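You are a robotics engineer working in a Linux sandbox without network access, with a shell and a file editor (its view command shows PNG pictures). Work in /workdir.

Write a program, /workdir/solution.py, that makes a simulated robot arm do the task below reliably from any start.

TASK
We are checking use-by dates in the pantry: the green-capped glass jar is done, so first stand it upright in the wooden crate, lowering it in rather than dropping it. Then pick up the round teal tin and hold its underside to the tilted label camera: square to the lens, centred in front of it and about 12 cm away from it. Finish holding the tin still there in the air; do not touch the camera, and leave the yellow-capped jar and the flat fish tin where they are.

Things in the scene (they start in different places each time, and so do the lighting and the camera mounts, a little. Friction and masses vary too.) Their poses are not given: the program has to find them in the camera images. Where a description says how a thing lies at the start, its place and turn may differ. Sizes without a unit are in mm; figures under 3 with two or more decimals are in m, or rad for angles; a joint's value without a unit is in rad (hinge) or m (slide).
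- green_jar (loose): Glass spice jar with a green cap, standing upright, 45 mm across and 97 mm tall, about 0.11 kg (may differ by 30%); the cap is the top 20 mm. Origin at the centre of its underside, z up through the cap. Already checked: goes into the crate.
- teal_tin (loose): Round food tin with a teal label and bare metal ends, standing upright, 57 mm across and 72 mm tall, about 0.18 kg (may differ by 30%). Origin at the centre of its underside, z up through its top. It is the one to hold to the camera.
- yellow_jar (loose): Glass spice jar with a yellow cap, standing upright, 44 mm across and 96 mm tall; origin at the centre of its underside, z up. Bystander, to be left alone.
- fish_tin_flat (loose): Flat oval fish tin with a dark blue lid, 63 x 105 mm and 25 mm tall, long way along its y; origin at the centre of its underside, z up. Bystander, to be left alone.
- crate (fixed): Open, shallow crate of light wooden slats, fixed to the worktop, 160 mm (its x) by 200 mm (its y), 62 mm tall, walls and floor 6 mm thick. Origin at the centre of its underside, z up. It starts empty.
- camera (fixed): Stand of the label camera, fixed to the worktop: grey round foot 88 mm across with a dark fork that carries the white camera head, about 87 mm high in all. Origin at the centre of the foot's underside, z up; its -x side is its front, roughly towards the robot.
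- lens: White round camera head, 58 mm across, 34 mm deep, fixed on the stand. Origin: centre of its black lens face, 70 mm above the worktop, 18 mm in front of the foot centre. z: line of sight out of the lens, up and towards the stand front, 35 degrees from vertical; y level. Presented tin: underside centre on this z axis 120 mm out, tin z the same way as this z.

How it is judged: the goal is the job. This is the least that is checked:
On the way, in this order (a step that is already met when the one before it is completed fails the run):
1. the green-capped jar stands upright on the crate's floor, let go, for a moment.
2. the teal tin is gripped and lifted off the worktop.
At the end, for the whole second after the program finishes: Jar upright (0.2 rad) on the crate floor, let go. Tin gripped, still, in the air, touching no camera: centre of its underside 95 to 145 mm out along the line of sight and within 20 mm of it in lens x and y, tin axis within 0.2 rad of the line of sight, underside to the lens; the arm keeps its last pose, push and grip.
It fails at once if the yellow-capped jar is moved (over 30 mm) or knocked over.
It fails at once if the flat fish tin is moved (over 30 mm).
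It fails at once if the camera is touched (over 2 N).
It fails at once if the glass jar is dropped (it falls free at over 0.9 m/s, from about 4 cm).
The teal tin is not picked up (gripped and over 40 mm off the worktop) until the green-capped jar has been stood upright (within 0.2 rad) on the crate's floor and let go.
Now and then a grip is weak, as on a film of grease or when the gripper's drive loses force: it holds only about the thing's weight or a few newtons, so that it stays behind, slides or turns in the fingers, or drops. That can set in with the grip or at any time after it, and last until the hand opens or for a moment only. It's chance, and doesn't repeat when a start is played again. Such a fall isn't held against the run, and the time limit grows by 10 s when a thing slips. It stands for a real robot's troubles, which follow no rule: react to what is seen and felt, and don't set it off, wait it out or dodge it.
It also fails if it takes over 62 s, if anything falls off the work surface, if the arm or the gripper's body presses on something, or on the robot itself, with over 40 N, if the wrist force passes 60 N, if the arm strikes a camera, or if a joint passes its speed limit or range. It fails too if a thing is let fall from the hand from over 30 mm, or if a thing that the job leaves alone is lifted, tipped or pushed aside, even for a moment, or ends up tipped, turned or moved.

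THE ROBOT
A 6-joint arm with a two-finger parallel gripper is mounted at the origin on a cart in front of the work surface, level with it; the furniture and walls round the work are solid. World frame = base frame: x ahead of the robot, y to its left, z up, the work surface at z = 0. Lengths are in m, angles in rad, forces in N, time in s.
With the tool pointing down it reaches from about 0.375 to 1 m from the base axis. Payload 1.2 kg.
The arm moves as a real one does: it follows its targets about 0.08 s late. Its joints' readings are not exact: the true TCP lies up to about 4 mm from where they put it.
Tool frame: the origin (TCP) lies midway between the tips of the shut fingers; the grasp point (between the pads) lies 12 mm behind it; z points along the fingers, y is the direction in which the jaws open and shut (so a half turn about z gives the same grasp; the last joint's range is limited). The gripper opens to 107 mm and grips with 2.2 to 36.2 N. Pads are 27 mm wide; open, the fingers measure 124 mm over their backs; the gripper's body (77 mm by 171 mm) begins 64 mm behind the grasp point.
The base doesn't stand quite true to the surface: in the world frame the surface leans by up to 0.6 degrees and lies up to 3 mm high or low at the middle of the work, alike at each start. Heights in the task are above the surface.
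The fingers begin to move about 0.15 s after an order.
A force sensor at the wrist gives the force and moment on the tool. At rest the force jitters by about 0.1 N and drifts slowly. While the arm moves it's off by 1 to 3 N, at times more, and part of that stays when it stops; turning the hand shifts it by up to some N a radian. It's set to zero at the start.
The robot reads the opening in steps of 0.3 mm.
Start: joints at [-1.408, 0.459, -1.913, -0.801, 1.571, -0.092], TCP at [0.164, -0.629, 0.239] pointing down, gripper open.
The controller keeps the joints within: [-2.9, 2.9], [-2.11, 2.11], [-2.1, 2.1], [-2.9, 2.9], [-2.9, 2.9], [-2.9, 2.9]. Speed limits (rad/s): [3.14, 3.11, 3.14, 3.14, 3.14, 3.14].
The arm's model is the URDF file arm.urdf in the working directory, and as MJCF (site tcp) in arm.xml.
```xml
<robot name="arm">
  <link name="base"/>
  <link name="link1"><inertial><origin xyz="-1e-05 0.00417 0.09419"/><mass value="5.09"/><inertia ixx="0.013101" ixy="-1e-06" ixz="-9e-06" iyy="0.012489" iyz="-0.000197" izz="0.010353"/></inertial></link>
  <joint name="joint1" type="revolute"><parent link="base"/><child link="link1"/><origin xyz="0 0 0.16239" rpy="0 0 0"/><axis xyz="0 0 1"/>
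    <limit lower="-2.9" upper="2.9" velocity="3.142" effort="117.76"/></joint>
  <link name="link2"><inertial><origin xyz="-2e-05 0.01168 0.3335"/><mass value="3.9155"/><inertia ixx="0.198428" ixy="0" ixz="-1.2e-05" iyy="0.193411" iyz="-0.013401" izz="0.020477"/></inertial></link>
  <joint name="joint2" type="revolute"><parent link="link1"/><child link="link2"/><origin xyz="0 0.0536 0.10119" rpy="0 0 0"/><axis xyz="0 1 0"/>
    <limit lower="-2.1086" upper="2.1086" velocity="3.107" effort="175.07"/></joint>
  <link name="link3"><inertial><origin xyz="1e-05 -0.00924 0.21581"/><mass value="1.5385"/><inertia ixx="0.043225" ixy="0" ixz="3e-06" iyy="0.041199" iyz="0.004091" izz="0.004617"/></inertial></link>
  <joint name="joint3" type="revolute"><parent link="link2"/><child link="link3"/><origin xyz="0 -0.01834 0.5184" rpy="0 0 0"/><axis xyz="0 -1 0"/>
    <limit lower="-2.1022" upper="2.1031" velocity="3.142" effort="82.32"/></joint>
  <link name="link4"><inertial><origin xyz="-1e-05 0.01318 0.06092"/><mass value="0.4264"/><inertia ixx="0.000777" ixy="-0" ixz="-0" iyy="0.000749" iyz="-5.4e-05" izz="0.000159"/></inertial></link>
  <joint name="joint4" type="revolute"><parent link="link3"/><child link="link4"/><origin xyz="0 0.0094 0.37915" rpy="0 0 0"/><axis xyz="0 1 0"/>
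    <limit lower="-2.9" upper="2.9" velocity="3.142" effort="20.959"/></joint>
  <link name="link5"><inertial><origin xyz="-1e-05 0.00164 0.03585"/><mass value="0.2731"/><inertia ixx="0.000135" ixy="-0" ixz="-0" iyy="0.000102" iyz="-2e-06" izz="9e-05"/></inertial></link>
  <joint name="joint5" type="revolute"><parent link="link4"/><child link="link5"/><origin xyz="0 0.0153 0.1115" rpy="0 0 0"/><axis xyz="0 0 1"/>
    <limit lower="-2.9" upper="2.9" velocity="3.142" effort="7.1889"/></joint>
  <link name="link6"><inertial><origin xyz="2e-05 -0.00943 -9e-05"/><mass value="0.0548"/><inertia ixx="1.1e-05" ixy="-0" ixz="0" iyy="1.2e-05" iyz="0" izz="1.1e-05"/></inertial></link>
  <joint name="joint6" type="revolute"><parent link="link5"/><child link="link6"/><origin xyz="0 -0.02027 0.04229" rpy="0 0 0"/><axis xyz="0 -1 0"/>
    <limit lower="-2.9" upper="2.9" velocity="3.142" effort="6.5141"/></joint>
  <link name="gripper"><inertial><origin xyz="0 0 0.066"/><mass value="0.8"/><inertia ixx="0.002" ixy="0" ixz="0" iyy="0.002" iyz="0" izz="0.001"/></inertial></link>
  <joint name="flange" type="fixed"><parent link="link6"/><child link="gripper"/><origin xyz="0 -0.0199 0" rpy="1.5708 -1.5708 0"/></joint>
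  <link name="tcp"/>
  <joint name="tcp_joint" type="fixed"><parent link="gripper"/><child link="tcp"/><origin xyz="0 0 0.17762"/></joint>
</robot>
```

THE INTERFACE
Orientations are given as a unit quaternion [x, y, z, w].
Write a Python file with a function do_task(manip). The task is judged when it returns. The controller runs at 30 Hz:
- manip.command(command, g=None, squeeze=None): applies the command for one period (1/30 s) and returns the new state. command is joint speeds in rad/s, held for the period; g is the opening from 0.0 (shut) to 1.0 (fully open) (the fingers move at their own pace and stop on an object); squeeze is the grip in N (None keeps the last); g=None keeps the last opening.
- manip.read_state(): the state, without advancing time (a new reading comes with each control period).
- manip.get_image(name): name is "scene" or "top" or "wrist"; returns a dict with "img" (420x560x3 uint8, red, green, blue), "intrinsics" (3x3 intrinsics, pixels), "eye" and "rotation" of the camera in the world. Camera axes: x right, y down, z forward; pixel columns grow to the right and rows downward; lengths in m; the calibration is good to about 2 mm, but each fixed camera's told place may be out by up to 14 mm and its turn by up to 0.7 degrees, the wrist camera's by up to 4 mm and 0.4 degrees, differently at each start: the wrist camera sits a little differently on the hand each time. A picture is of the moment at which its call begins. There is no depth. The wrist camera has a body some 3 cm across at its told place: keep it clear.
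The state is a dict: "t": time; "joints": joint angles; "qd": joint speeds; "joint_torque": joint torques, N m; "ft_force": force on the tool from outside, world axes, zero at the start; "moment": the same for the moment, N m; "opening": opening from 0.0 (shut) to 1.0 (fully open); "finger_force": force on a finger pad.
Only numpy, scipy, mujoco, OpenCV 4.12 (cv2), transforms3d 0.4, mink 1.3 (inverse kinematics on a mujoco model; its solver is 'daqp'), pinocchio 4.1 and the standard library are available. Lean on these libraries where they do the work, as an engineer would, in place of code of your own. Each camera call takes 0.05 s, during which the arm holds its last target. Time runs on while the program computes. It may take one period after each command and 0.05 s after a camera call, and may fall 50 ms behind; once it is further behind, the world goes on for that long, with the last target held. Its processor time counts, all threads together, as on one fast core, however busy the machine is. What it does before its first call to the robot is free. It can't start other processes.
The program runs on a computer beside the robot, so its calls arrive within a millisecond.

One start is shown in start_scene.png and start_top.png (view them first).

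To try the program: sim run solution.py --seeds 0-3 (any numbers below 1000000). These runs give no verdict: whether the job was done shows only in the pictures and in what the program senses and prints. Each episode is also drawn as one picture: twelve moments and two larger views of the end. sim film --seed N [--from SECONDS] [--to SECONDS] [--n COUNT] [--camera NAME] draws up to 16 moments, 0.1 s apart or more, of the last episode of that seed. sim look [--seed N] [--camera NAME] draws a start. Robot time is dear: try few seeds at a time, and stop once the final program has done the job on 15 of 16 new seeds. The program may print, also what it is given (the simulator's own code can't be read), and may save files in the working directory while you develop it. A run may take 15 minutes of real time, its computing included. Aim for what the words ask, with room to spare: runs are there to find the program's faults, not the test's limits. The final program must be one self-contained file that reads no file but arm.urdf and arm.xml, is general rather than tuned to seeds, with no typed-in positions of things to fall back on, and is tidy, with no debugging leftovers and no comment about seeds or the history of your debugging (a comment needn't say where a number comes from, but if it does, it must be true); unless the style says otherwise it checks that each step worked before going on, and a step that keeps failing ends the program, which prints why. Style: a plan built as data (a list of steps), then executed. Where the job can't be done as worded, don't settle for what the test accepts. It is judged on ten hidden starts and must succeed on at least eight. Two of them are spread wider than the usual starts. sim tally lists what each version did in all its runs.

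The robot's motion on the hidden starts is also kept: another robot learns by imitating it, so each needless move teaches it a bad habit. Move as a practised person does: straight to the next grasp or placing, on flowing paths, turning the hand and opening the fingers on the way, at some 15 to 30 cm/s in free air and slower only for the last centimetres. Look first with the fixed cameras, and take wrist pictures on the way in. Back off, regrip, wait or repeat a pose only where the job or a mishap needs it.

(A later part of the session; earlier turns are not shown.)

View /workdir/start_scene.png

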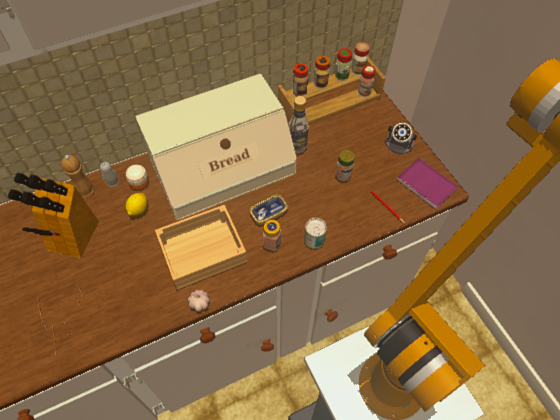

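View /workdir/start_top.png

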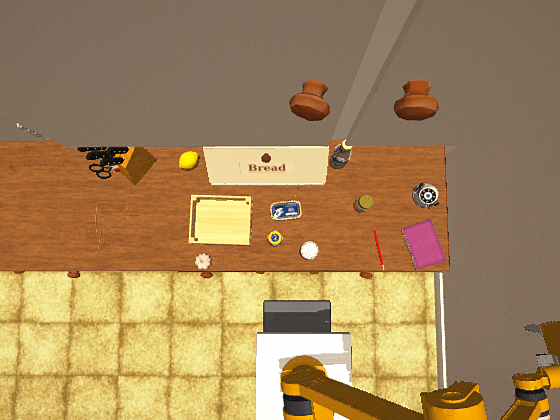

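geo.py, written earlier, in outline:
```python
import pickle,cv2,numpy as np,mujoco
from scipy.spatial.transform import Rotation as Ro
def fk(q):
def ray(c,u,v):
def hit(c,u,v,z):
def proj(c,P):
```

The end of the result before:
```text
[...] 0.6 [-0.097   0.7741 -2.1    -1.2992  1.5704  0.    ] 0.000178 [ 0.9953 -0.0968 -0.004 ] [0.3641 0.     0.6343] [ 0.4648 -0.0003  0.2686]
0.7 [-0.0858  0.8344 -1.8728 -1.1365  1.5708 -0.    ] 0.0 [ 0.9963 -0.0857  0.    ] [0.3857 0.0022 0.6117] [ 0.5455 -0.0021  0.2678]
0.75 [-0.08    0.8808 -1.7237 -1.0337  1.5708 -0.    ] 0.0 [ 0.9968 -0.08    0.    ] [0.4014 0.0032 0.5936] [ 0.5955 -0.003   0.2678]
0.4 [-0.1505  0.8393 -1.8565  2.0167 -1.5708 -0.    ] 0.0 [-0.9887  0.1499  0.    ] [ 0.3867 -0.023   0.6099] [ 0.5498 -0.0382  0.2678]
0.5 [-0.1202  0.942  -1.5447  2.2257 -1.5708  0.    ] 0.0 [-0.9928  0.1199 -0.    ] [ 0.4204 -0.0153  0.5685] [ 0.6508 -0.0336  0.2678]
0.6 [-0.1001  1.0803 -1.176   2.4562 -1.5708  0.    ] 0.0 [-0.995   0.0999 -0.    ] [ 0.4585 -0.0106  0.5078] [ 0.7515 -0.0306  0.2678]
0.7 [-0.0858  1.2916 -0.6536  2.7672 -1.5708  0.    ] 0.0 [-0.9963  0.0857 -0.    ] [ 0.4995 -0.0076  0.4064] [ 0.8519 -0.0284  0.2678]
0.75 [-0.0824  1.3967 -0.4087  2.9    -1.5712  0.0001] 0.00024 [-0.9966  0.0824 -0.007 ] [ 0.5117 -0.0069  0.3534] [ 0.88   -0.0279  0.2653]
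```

```bash
cd /workdir; cat > col.py <<'E'
from geo import *
rows=[]
for k in (0,4,10,11,13,14):
  row=[]
  for n in('top','scene'):
    im=rect(D[k][n],0.075,x=(.33,.72),y=(-.4,.6),s=.001)
    print(k,n,np.median(im.reshape(-1,3),0))
    row.append(im)
  rows.append(np.hstack(row))
cv2.imwrite('pics/r.png',np.vstack(rows)[...,::-1])
E
python3 col.py
```

View /workdir/pics/r.png

```text
0 top [175. 107.  53.]
0 scene [142.  87.  38.]
4 top [211. 127.  62.]
4 scene [167. 100.  45.]
10 top [171. 106.  57.]
10 scene [141.  88.  44.]
11 top [160. 100.  53.]
11 scene [115.  71.  34.]
13 top [170. 109.  61.]
13 scene [126.  80.  39.]
14 top [171. 105.  55.]
14 scene [130.  83.  44.]
```

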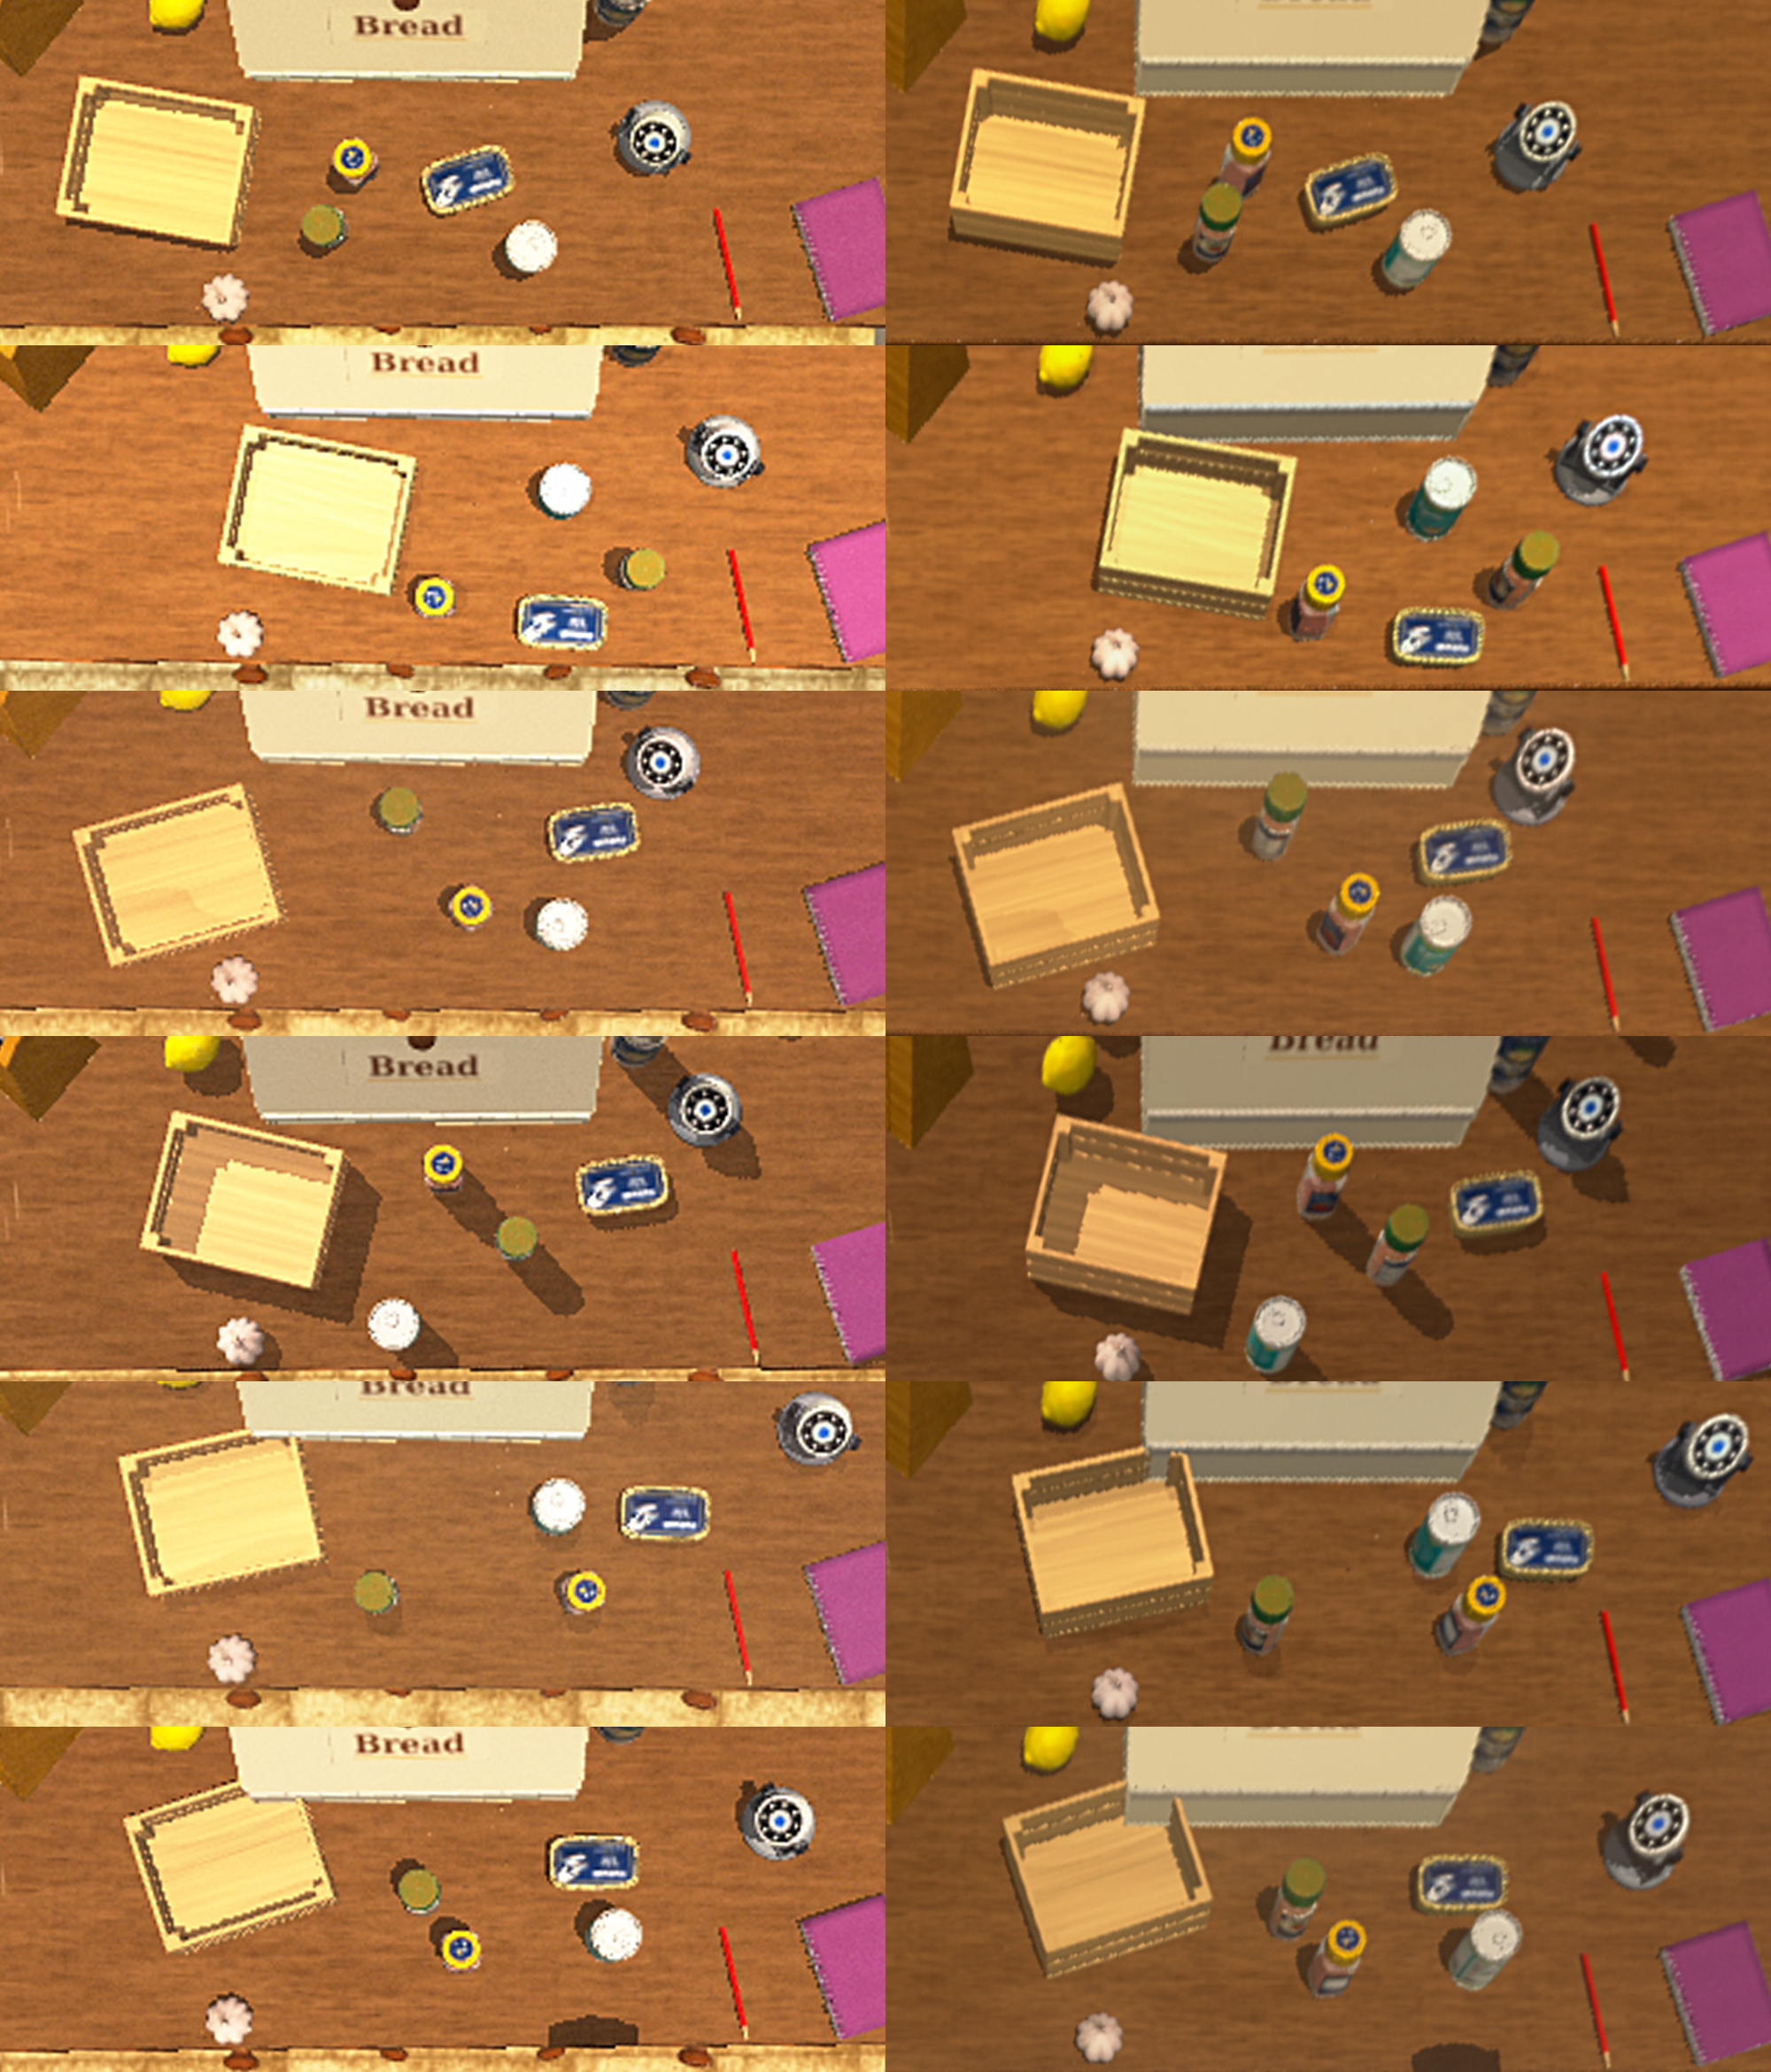

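```bash
cd /workdir; cat > per.py <<'E'
import cv2,numpy as np
from scipy.spatial.transform import Rotation
cv2.setNumThreads(1)
WOOD=np.array([170.,105.,55.])
class View:
    def __init__(s,shot):
        s.K=np.array(shot['intrinsics']);s.eye=np.array(shot['eye']);s.R=Rotation.from_quat(shot['rotation']).as_matrix();s.img=shot['img']
    def plane(s,origin,u,v,size):
        H=s.K@s.R.T@np.c_[u,v,origin-s.eye]
        return cv2.warpPerspective(s.img,H,size,flags=cv2.INTER_LINEAR|cv2.WARP_INVERSE_MAP)
    def plan(s,lo,hi,z,step):
        size=tuple(np.round((np.array(hi)-lo)/step).astype(int))
        return s.plane(np.r_[lo,z],[step,0,0],[0,step,0],size)
def masks(img,gain):
    f=img.astype('f4')*gain.astype('f4')
    h,s,v=cv2.split(cv2.cvtColor(f,cv2.COLOR_RGB2HSV))
    M=dict(green=(h>43)&(h<150)&(s>.4)&(v<185)&(v>30),
      yellow=(h>38)&(h<66)&(s>.68)&(v>185),
      blue=(h>195)&(h<255)&(s>.25),
      white=(s<.2)&(v>160),
      teal=(h>120)&(h<200)&(s>.2),
      dark=(v<85)&(s<.45),
      pale=(h>27)&(h<66)&(s>.27)&(s<.7)&(v>195))
    return {k:m.astype('f4') for k,m in M.items()}
PAT=dict(jar=(.097,[('green',0,.021,1),('green',.027,.036,-.7)]),
 tin=(.072,[('white',0,.028,1),('white',.033,.042,-1),('teal',.028,.07,2)]),
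 yellow=(.096,[('yellow',.014,.021,.7),('blue',0,.011,.6),('yellow',0,.01,-.7)]),
 fish=(.025,[('blue',0,.035,1),('dark',0,.035,-.5)]),
 lens=(.07,[('blue',0,.006,.4),('dark',.013,.021,1),('white',.023,.029,.6),('white',.007,.012,.4)]))
def ring(a,b,step):
    n=int(b/step)+1;r=np.hypot(*np.mgrid[-n:n+1,-n:n+1])*step;k=((r>=a)&(r<=b)).astype('f4');return k/k.sum()
def score(M,pat,step):
    return sum(w*cv2.filter2D(M[c],-1,ring(a,b,step)) for c,a,b,w in pat)
def rectk(yaw,hx,hy,step,n):
    y,x=np.mgrid[-n:n+1,-n:n+1]*step;c,s=np.cos(yaw),np.sin(yaw)
    return ((abs(c*x+s*y)<=hx)&(abs(-s*x+c*y)<=hy)).astype('f4')
if __name__=='__main__':
  from geo import D
  import time
  lo,hi,step=np.array([.3,-.55]),np.array([.78,.75]),.003
  out=[]
  for d in D:
    t0=time.time()
    V=[View(d['top']),View(d['scene'])]
    G=[WOOD/np.median(v.plan(lo,hi,0,.01).reshape(-1,3),0) for v in V]
    s='';im=V[0].plan(lo,hi,.07,step)
    for n,(z,pat) in PAT.items():
        a,b=[score(masks(v.plan(lo,hi,z,step),g),pat,step) for v,g in zip(V,G)]
        t=a+cv2.dilate(b,np.ones((27,27)))
        _,m,_,p=cv2.minMaxLoc(t);cv2.circle(t,p,18,0,-1);m2=t.max()
        bb=b[max(p[1]-13,0):p[1]+14,max(p[0]-13,0):p[0]+14];q=np.array(cv2.minMaxLoc(bb)[3])-13
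        s+='%s %.2f+%.2f/%.2f %s %s| '%(n,a[p[1],p[0]],m-a[p[1],p[0]],m2,(lo+np.array(p)*step).round(2),q*3);cv2.putText(im,n[0],p,0,.5,(255,0,0),2)
    print(s,round(time.time()-t0,2))
    M=masks(V[0].plan(lo,hi,.062,step),G[0])
    out.append(np.vstack([im.transpose(1,0,2)[::-1,::-1],(np.dstack([M['pale'],M['green']+M['white'],M['blue']+M['white']])*255).astype('u1').transpose(1,0,2)[::-1,::-1]]))
  cv2.imwrite('pics/r.png',np.vstack([np.hstack(out[i:i+4]) for i in range(0,16,4)])[...,::-1])
E
python3 per.py
```

View /workdir/pics/r.png

```text
jar 0.74+0.80/0.82 [0.46 0.23] [ 9 -9]| tin 0.93+0.97/0.97 [0.44 0.  ] [ 15 -12]| yellow 1.05+0.98/1.16 [0.54 0.2 ] [15 -9]| fish 0.44+0.48/0.57 [0.52 0.06] [15 -9]| lens 1.60+1.33/1.72 [ 0.56 -0.14] [ 15 -12]|  0.11
jar 0.79+0.60/0.60 [0.58 0.16] [-30   3]| tin 0.90+0.03/0.64 [0.43 0.19] [-15 -15]| yellow 0.98+0.78/0.99 [ 0.59 -0.15] [-21   3]| fish 0.42+0.26/0.38 [ 0.45 -0.09] [-15   6]| lens 1.69+0.95/1.26 [ 0.63 -0.25] [-21   3]|  0.13
jar 0.72+0.85/0.85 [0.56 0.06] [-27  24]| tin 0.94+0.93/0.93 [0.48 0.03] [-21  18]| yellow 1.08+0.96/1.04 [ 0.59 -0.09] [-24  21]| fish 0.46+0.48/0.62 [0.5  0.14] [-21  18]| lens 1.64+1.31/1.82 [ 0.62 -0.35] [-24  24]|  0.13
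jar 0.67+0.84/0.84 [0.48 0.06] [-3 18]| tin 0.93+0.97/0.97 [ 0.41 -0.17] [ 6 15]| yellow 1.01+0.95/1.19 [ 0.6  -0.14] [ 3 15]| fish 0.42+0.45/0.59 [0.44 0.16] [ 6 18]| lens 1.57+1.15/1.73 [ 0.63 -0.29] [ 3 15]|  0.13
jar 0.85+0.87/0.87 [ 0.46 -0.12] [6 0]| tin 0.97+1.19/1.19 [ 0.56 -0.04] [9 3]| yellow 1.04+1.11/1.17 [0.44 0.11] [ 6 -3]| fish 0.46+0.53/0.64 [ 0.41 -0.05] [6 0]| lens 1.66+1.14/1.89 [ 0.6  -0.22] [9 0]|  0.13
jar 0.78+0.68/0.69 [0.47 0.05] [-3  0]| tin 0.96+1.11/1.05 [ 0.42 -0.1 ] [ 6 -6]| yellow 1.02+1.01/1.16 [ 0.57 -0.09] [ 6 -3]| fish 0.48+0.41/0.55 [0.55 0.05] [3 0]| lens 1.68+1.22/1.82 [ 0.65 -0.26] [12 -6]|  0.12
jar 0.68+0.72/0.73 [ 0.52 -0.15] [ 9 15]| tin 0.94+0.99/0.99 [0.55 0.08] [15 15]| yellow 0.99+0.94/1.05 [ 0.55 -0.08] [18 12]| fish 0.30+0.36/0.42 [0.45 0.09] [15 12]| lens 1.33+1.18/1.71 [ 0.6  -0.24] [15 12]|  0.12
jar 0.84+0.89/0.89 [ 0.5  -0.09] [-27  12]| tin 0.96+0.94/0.94 [0.58 0.04] [-21   6]| yellow 1.06+1.01/1.01 [0.48 0.14] [-18   6]| fish 0.46+0.37/0.51 [ 0.6 -0.1] [-27   9]| lens 1.61+1.11/1.68 [ 0.67 -0.27] [-24   9]|  0.13
jar 0.68+0.67/0.67 [0.45 0.17] [-24   6]| tin 0.97+1.03/1.03 [0.59 0.04] [-21   6]| yellow 0.97+1.05/1.07 [ 0.59 -0.05] [-21   6]| fish 0.45+0.48/0.61 [ 0.43 -0.09] [-21   9]| lens 1.69+1.29/1.79 [ 0.62 -0.29] [-18   6]|  0.13
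jar 0.73+0.63/0.63 [ 0.43 -0.02] [12  3]| tin 0.98+1.13/1.00 [ 0.57 -0.02] [18  0]| yellow 1.07+0.96/1.13 [ 0.54 -0.11] [21 -3]| fish 0.49+0.40/0.55 [0.45 0.1 ] [15  0]| lens 1.69+1.14/1.82 [ 0.64 -0.25] [21 -3]|  0.11
jar 0.51+0.68/0.68 [0.58 0.15] [0 6]| tin 0.84+0.78/0.71 [ 0.46 -0.03] [ 3 -3]| yellow 1.00+0.79/0.99 [0.48 0.07] [3 3]| fish 0.33+0.23/0.32 [ 0.56 -0.09] [9 6]| lens 1.44+1.00/1.32 [ 0.64 -0.15] [9 0]|  0.12
jar 0.71+0.89/0.89 [0.49 0.01] [0 3]| tin 0.92+1.09/0.98 [0.39 0.15] [6 0]| yellow 1.03+1.06/1.16 [0.57 0.1 ] [ 3 -3]| fish 0.46+0.54/0.65 [ 0.56 -0.12] [0 0]| lens 1.57+1.43/1.77 [ 0.64 -0.2 ] [3 0]|  0.13
jar 0.77+0.78/0.78 [0.5  0.03] [-6 -9]| tin 0.98+1.11/1.07 [0.44 0.2 ] [  0 -15]| yellow 0.99+0.92/1.17 [ 0.57 -0.09] [  3 -15]| fish 0.47+0.48/0.56 [0.54 0.14] [  0 -12]| lens 1.57+1.29/1.82 [ 0.59 -0.17] [  6 -18]|  0.15
jar 0.37+0.83/0.83 [0.48 0.17] [-21  -6]| tin 0.83+1.12/1.12 [ 0.58 -0.03] [-12 -12]| yellow 0.88+1.09/1.09 [ 0.48 -0.06] [-15  -9]| fish 0.27+0.50/0.56 [ 0.58 -0.17] [-15 -12]| lens 1.37+1.31/1.63 [ 0.66 -0.33] [-12 -12]|  0.14
jar 0.66+0.59/0.59 [0.53 0.12] [-9  9]| tin 0.91+0.09/0.61 [ 0.49 -0.09] [39 15]| yellow 1.08+0.74/0.97 [0.47 0.08] [0 3]| fish 0.43+0.17/0.31 [ 0.58 -0.09] [-6 12]| lens 1.75+0.95/1.30 [ 0.62 -0.28] [0 6]|  0.13
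jar 0.59+0.89/0.96 [0.51 0.01] [-15   0]| tin 0.95+1.11/1.09 [0.41 0.11] [-9 -3]| yellow 0.96+1.13/1.13 [ 0.45 -0.03] [-12  -6]| fish 0.32+0.52/0.60 [ 0.56 -0.12] [-15  -3]| lens 1.37+1.31/1.74 [ 0.58 -0.3 ] [-15  -3]|  0.13
```

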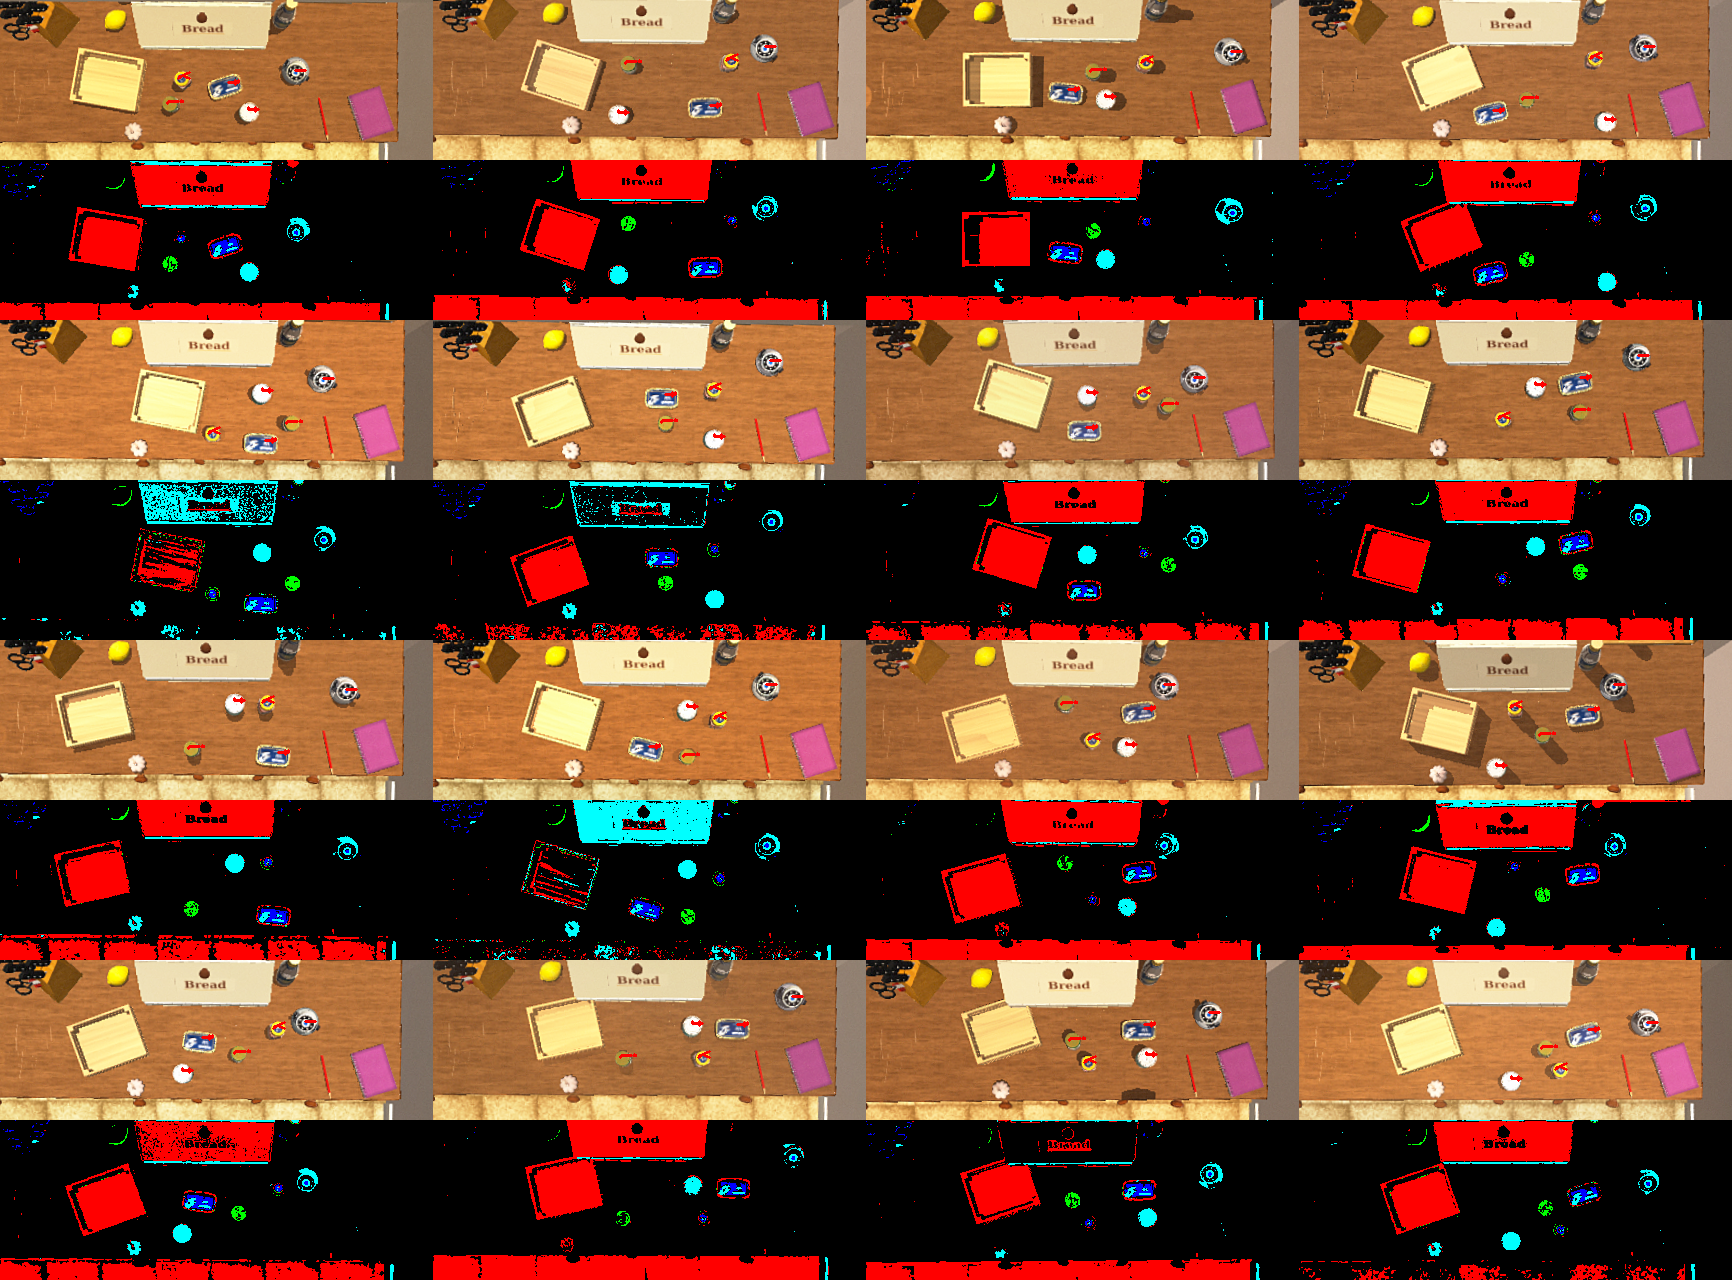

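```bash
cd /workdir; cat > log.py <<'E'
import pickle,time,os,numpy as np
class Rec:
    def __init__(s,m): s.m=m;s.st=[];s.im=[];s.cmd=[];s.t=0
    def command(s,c,g=None,squeeze=None):
        r=s.m.command(c,g=g,squeeze=squeeze);s.st.append(r);s.cmd.append((np.array(c),g,squeeze));s.t=r['t'];return r
    def read_state(s): return s.m.read_state()
    def get_image(s,n):
        r=s.m.get_image(n);s.im.append((n,s.t,len(s.st),r));return r
    def save(s,extra=None):
        f='data/run_%s.pkl'%os.urandom(3).hex();pickle.dump(dict(st=s.st,im=s.im,cmd=s.cmd,extra=extra),open(f,'wb'));print('LOG',f)
E
cat > explore.py <<'E'
import sys;sys.path.insert(0,'/workdir')
import numpy as np,mujoco,mink,time,cv2
from scipy.spatial.transform import Rotation as Ro
E
cat log.py >> explore.py; sed -n '1,/^if __name/p' per.py | head -n -1 >> explore.py
cat >> explore.py <<'E'
model=mujoco.MjModel.from_xml_path('arm.xml');cfg=mink.Configuration(model)
task=mink.FrameTask('tcp','site',1.,.3,lm_damping=.01)
def ik(p,R,q):
    cfg.update(q);task.set_target(mink.SE3.from_rotation_and_translation(mink.SO3.from_matrix(R),p))
    for i in range(30):
        v=mink.solve_ik(cfg,[task],1.,'daqp',damping=1e-6);cfg.integrate_inplace(v,1.)
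        if abs(v).max()<1e-4:break
    return cfg.q
def ori(h,a): return Ro.from_euler('ZY',[h,-a]).as_matrix()@np.diag([-1.,1,-1])
def do_task(m):
    m=Rec(m)
    lo,hi,step=np.array([.3,-.55]),np.array([.78,.75]),.003
    V=[View(m.get_image('top')),View(m.get_image('scene'))]
    G=[WOOD/np.median(v.plan(lo,hi,0,.01).reshape(-1,3),0) for v in V];P={}
    for n,(z,pat) in PAT.items():
        a,b=[score(masks(v.plan(lo,hi,z,step),g),pat,step) for v,g in zip(V,G)]
        P[n]=lo+np.array(cv2.minMaxLoc(a+cv2.dilate(b,np.ones((27,27))))[3])*step
    print(P)
    q=m.read_state()['joints'].copy()
    def go(q1,T):
        nonlocal q
        q0=q.copy();n=int(T*30)
        for k in range(1,n+1):
            u=k/n;qq=q0+(q1-q0)*(10*u**3-15*u**4+6*u**5);s=m.command((qq-q)*30);q=qq
        for k in range(8): s=m.command(np.zeros(6))
        print(s['t'],(s['joints']-q).round(4),s['ft_force'].round(2));m.get_image('wrist')
    q1=np.array([0,.7,-1.5,2.2,-1.57,0])
    t=time.process_time();q1=ik(np.r_[P['jar'],.2],ori(np.arctan2(*P['jar'][::-1]),.35),q1);print('ik',time.process_time()-t,q1)
    go(q1,4);m.get_image('scene');m.get_image('top')
    go(ik(np.r_[P['tin'],.17],ori(np.arctan2(*P['tin'][::-1]),.15),q),1.5)
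    h=np.arctan2(*P['lens'][::-1]);R=ori(h,.61)
    go(ik(np.r_[P['lens'],.07]-R[:,2]*.17+[0,.1,0],R,q),1.5)
    go(ik(np.r_[P['lens'],.07]-R[:,2]*.15,R,q),1.);m.get_image('scene')
    m.save(P)
E
sim run explore.py --seeds 1; ls pics data
```

```text
seed 1: ran (10.82 s)
  peaks (forces smoothed over 0.04 s; joint_speed as a share of its limit): {'wrist_N': 0.55, 'joint_speed': 0.48}
  printed:
    {'jar': array([0.465, 0.233]), 'tin': array([0.441, 0.002]), 'yellow': array([0.54, 0.2 ]), 'fish': array([0.522, 0.062]), 'lens': array([ 0.561, -0.139])}
    ik 0.0010603490000000715 [ 0.32948571  0.59300008 -1.65160312  2.12072109 -1.61697449 -0.12692985]
    4.3667 [-0.0004 -0.0007  0.     -0.0006 -0.0001 -0.    ] [-4.3  -0.21 -1.07]
    6.2833 [ 0.0002 -0.0006  0.0002 -0.0006 -0.0001 -0.    ] [-4.99  1.46 -0.62]
    8.1 [ 0.     -0.0006  0.0001 -0.0005  0.      0.    ] [-5.55  2.18 -1.91]
    9.4167 [ 0.0003 -0.0004 -0.0001 -0.0005 -0.0001 -0.0001] [-5.61  2.37 -1.87]
    LOG data/run_01fad9.pkl
seed 1 drawn, picture: /workdir/pics/film_17_1.png
1 run
data:
run_01fad9.pkl
s0.pkl
s1.pkl
s10.pkl
s11.pkl
s12.pkl
s13.pkl
s14.pkl
s15.pkl
s2.pkl
s3.pkl
s4.pkl
s5.pkl
s6.pkl
s7.pkl
s8.pkl
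s9.pkl

pics:
big.png
film_17_1.png
look_1.png
look_2.png
r.png
scenes.png
tops.png
w.png
```

```bash
cd /workdir; cat > show.py <<'E'
import sys,pickle,cv2,numpy as np
L=pickle.load(open(sys.argv[1],'rb'));names=sys.argv[2].split(',') if len(sys.argv)>2 else['wrist']
sc=float(sys.argv[3]) if len(sys.argv)>3 else 1
t=[]
for i,(n,tt,k,s) in enumerate(L['im']):
    if n in names:
        im=cv2.resize(s['img'],None,fx=sc,fy=sc,interpolation=cv2.INTER_CUBIC);cv2.putText(im,'%d t=%.2f'%(i,tt),(5,20),0,.6,(255,255,0),2);t.append(im)
c=max(1,int(2000//t[0].shape[1]))
while len(t)%c:t.append(t[0]*0)
cv2.imwrite('pics/w.png',np.vstack([np.hstack(t[i:i+c]) for i in range(0,len(t),c)])[...,::-1])
E
python3 show.py data/run_01fad9.pkl wrist 1.7
```

View /workdir/pics/w.png

View /workdir/pics/film_17_1.png

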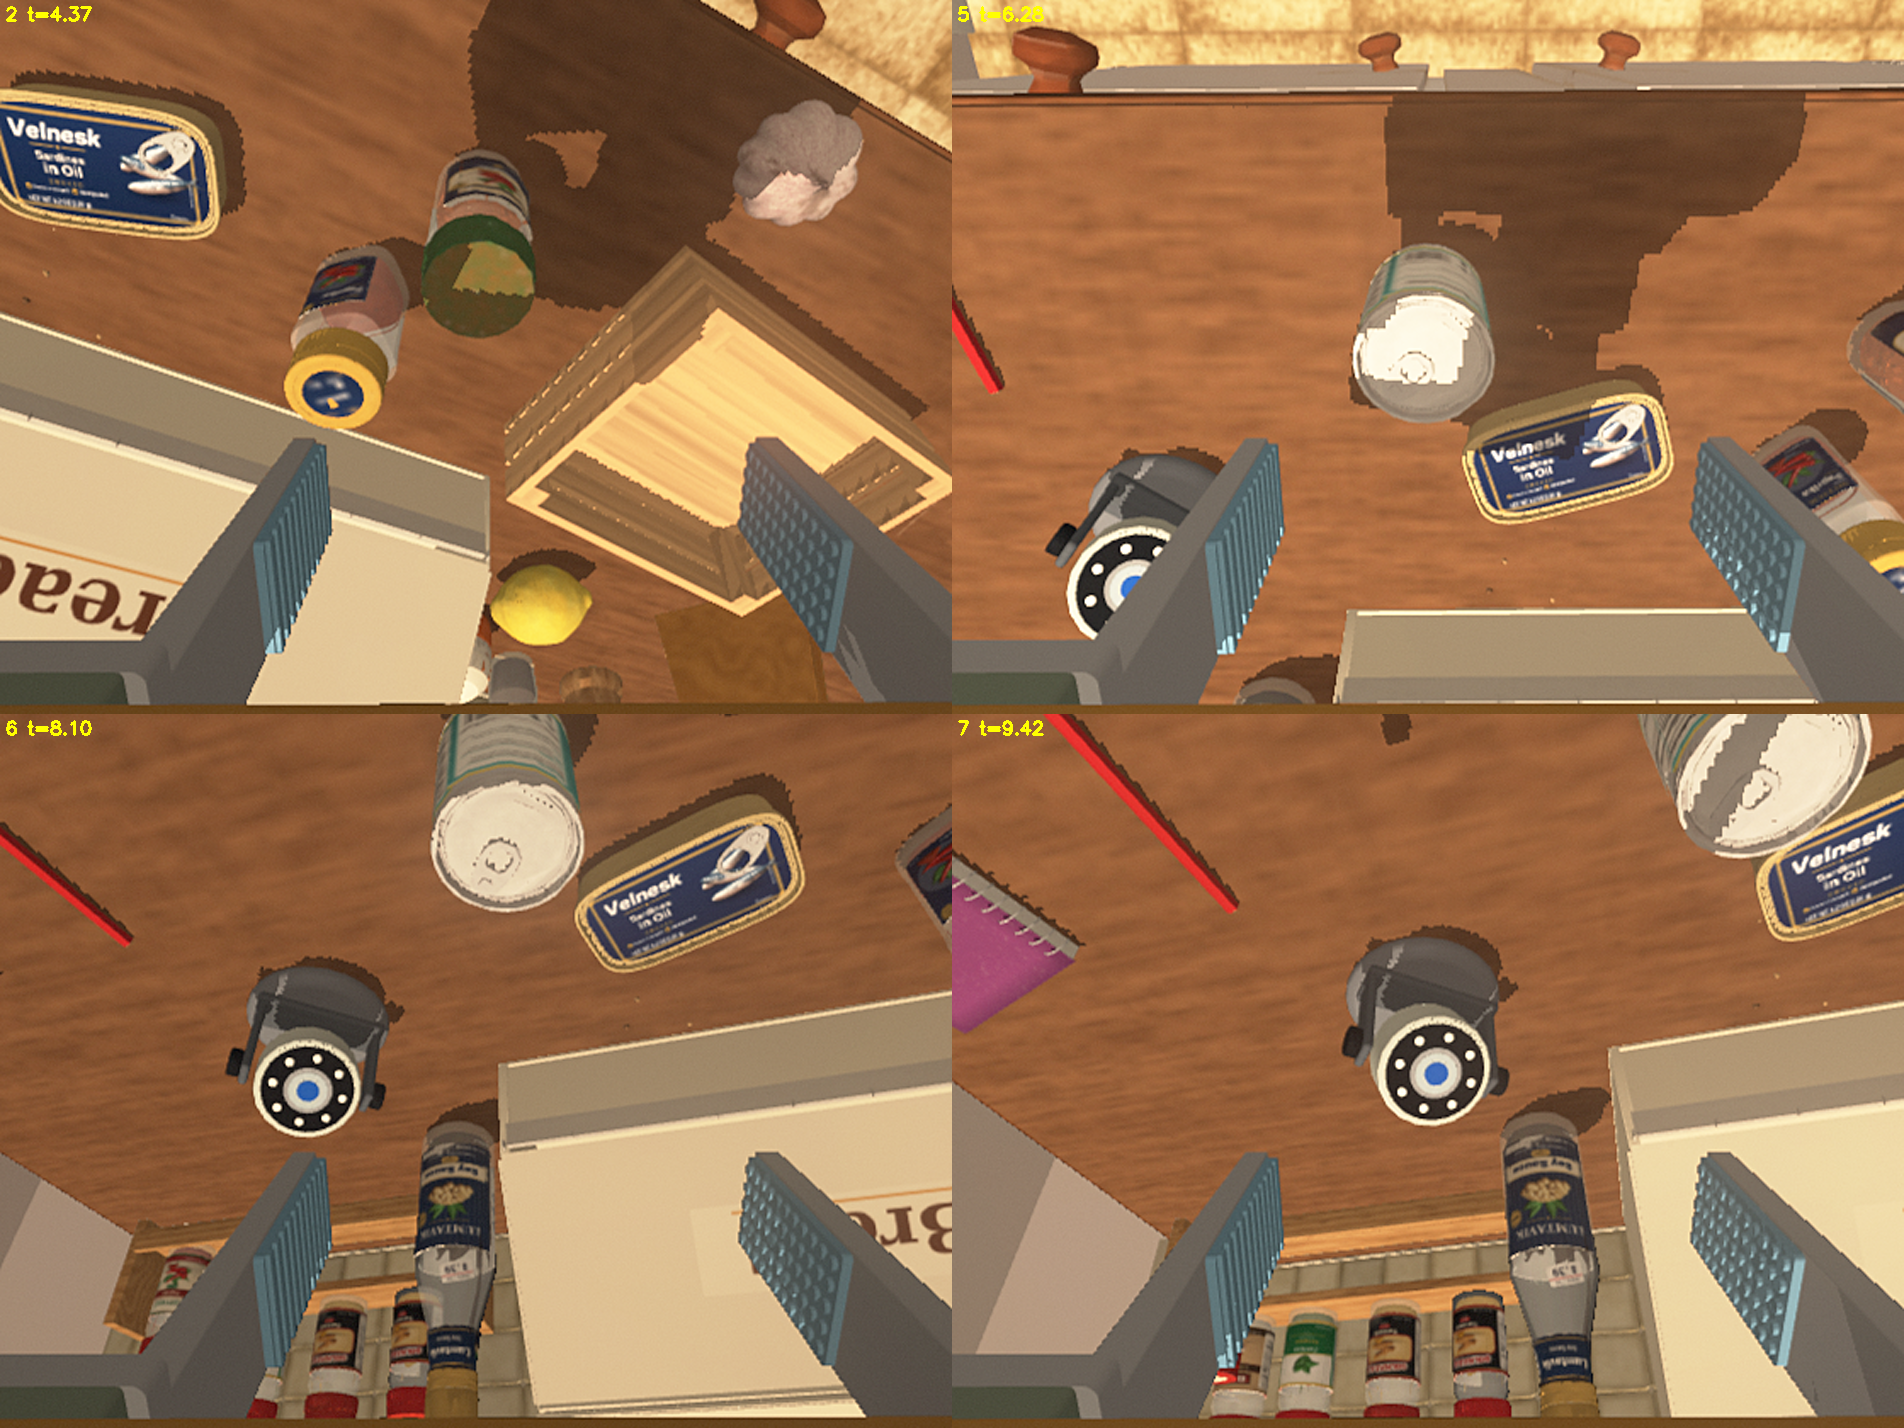

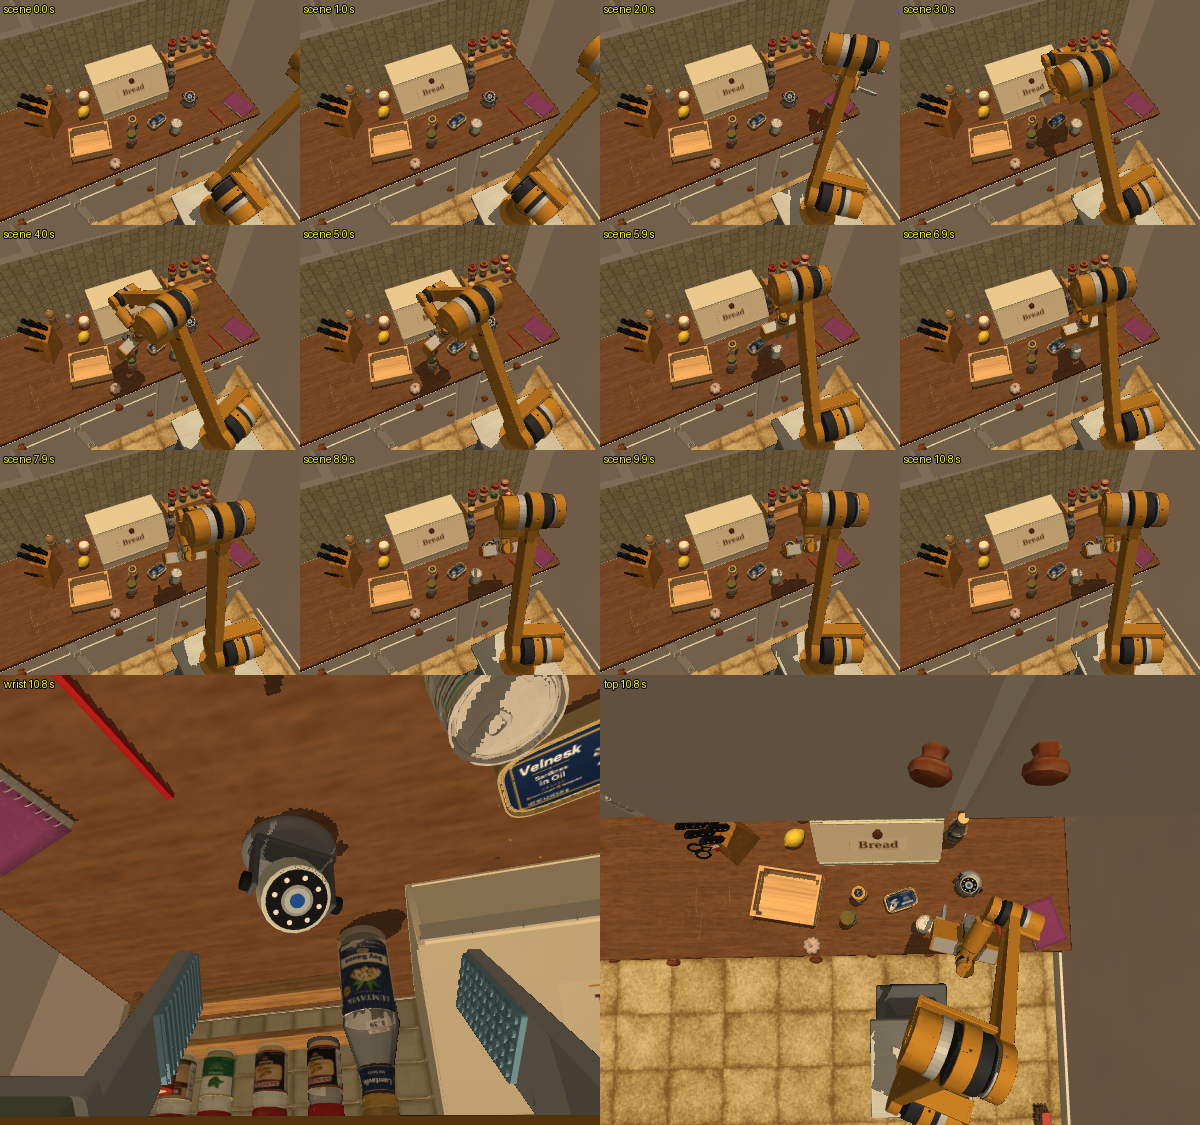

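```bash
cd /workdir; cat > lens0.py <<'E'
from per import *
from geo import hit,proj
import pickle
from scipy.optimize import least_squares
np.set_printoptions(precision=4,suppress=True)
L=pickle.load(open('data/run_01fad9.pkl','rb'))
out=[]
for i,uv,k1,k2 in((6,(308/1.7,(1090-714)/1.7),(236,1062),(378,1096)),(7,((1436-952)/1.7,(1073-714)/1.7),(1352-952,1042),(1501-952,1081))):
    s=L['im'][i][3];c=hit(s,*uv,.07);V=View(s)
    a,b=[hit(s,k[0]/1.7,(k[1]-714)/1.7,.056) for k in(k1,k2)];yaw=np.arctan2(*(b-a)[1::-1])-np.pi/2;print(c,np.degrees(yaw),np.linalg.norm(a-b),(a+b)/2-c)
    R=Rotation.from_euler('ZY',[yaw,-np.radians(35)]).as_matrix();st=.0002
    im=V.plane(c-(R[:,0]+R[:,1])*st*300,R[:,1]*st,R[:,0]*st,(601,601))
    for r in(5,10,15,20,25,30):cv2.circle(im,(300,300),r*5,(255,0,0))
    cv2.line(im,(0,300),(600,300),(0,255,0));out.append(im)
cv2.imwrite('pics/r.png',np.hstack(out)[...,::-1])
def tri(obs):
    from geo import ray
    A=np.zeros((3,3));B=np.zeros(3)
    for i,u,v in obs:
        c=L['im'][i][3];r=ray(c,u/1.7,v/1.7);r/=np.linalg.norm(r);M=np.eye(3)-np.outer(r,r);A+=M;B+=M@c['eye']
    return np.linalg.solve(A,B)
print('bin base',hit(L['im'][5][3],(1348-952)/1.7,610/1.7,0),hit(L['im'][2][3],489/1.7,477/1.7,0))
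print('bin lip',tri([(6,503,1150-714),(7,1629-952,1143-714),(5,1338-952,702)]))
print('bin top',tri([(6,540,1412-714),(7,1695-952,1412-714)]))
# finger in tool frame
from geo import fk,ray
s=L['im'][2][3];p,R=fk(L['st'][L['im'][2][2]-1]['joints']);e=R.T@(s['eye']-p)
for n,u,v in[('padtipL',326,446),('padbaseL',262,543),('backtipL',297,441),('back mid',160,640),('padtipR',748,446),('padbaseR',843,543),('backtipR',777,440),('backR',950,595)]:
    r=R.T@ray(s,u/1.7,v/1.7);print(n,e+r*(.0135-e[0])/r[0])
for i in(0,1,2,5,6,7):
    im=L['im'][i][3]['img'];print(i,np.median(im.reshape(-1,3),0))
im=L['im'][2][3]['img']
for u,v in[(500,270),(470,315),(470,235),(600,100),(350,60),(330,350),(290,390)]:print(im[int(v/1.7),int(u/1.7)])
im=L['im'][5][3]['img']
for u,v in[(470,330),(480,400),(470,270),(425,275),(600,570)]:print(im[int(v/1.7),int(u/1.7)])
E
python3 lens0.py
```

View /workdir/pics/r.png

```text
[ 0.5801 -0.1629  0.07  ] -37.0896574501586 0.08298446525195974 [ 0.0076 -0.0053 -0.014 ]
[ 0.5791 -0.1602  0.07  ] -36.51479788048255 0.08461172992960841 [ 0.0075 -0.0056 -0.014 ]
bin base [ 0.6678 -0.0697  0.    ] [0.6654 0.318  0.    ]
bin lip [ 0.6559 -0.067   0.0771]
bin top [ 0.7032 -0.0599  0.211 ]
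padtipL [ 0.0135 -0.0533 -0.0122]
padbaseL [ 0.0135 -0.0551 -0.0538]
backtipL [ 0.0135 -0.0609 -0.0093]
back mid [ 0.0135 -0.0616 -0.0787]
padtipR [ 0.0135  0.0474 -0.0121]
padbaseR [ 0.0135  0.0488 -0.0536]
backtipR [ 0.0135  0.0558 -0.0085]
backR [ 0.0135  0.0581 -0.0684]
0 [146. 117.  96.]
1 [134. 109.  73.]
2 [144.  93.  60.]
5 [169. 109.  68.]
6 [137.  88.  57.]
7 [151.  98.  62.]
[151 117  58]
[87 69 34]
[54 61 32]
[86 55 34]
[144  89  53]
[135 100  45]
[246 194  77]
[254 250 232]
[176 154 130]
[174 152 128]
[143 123 100]
[175 113  67]
```

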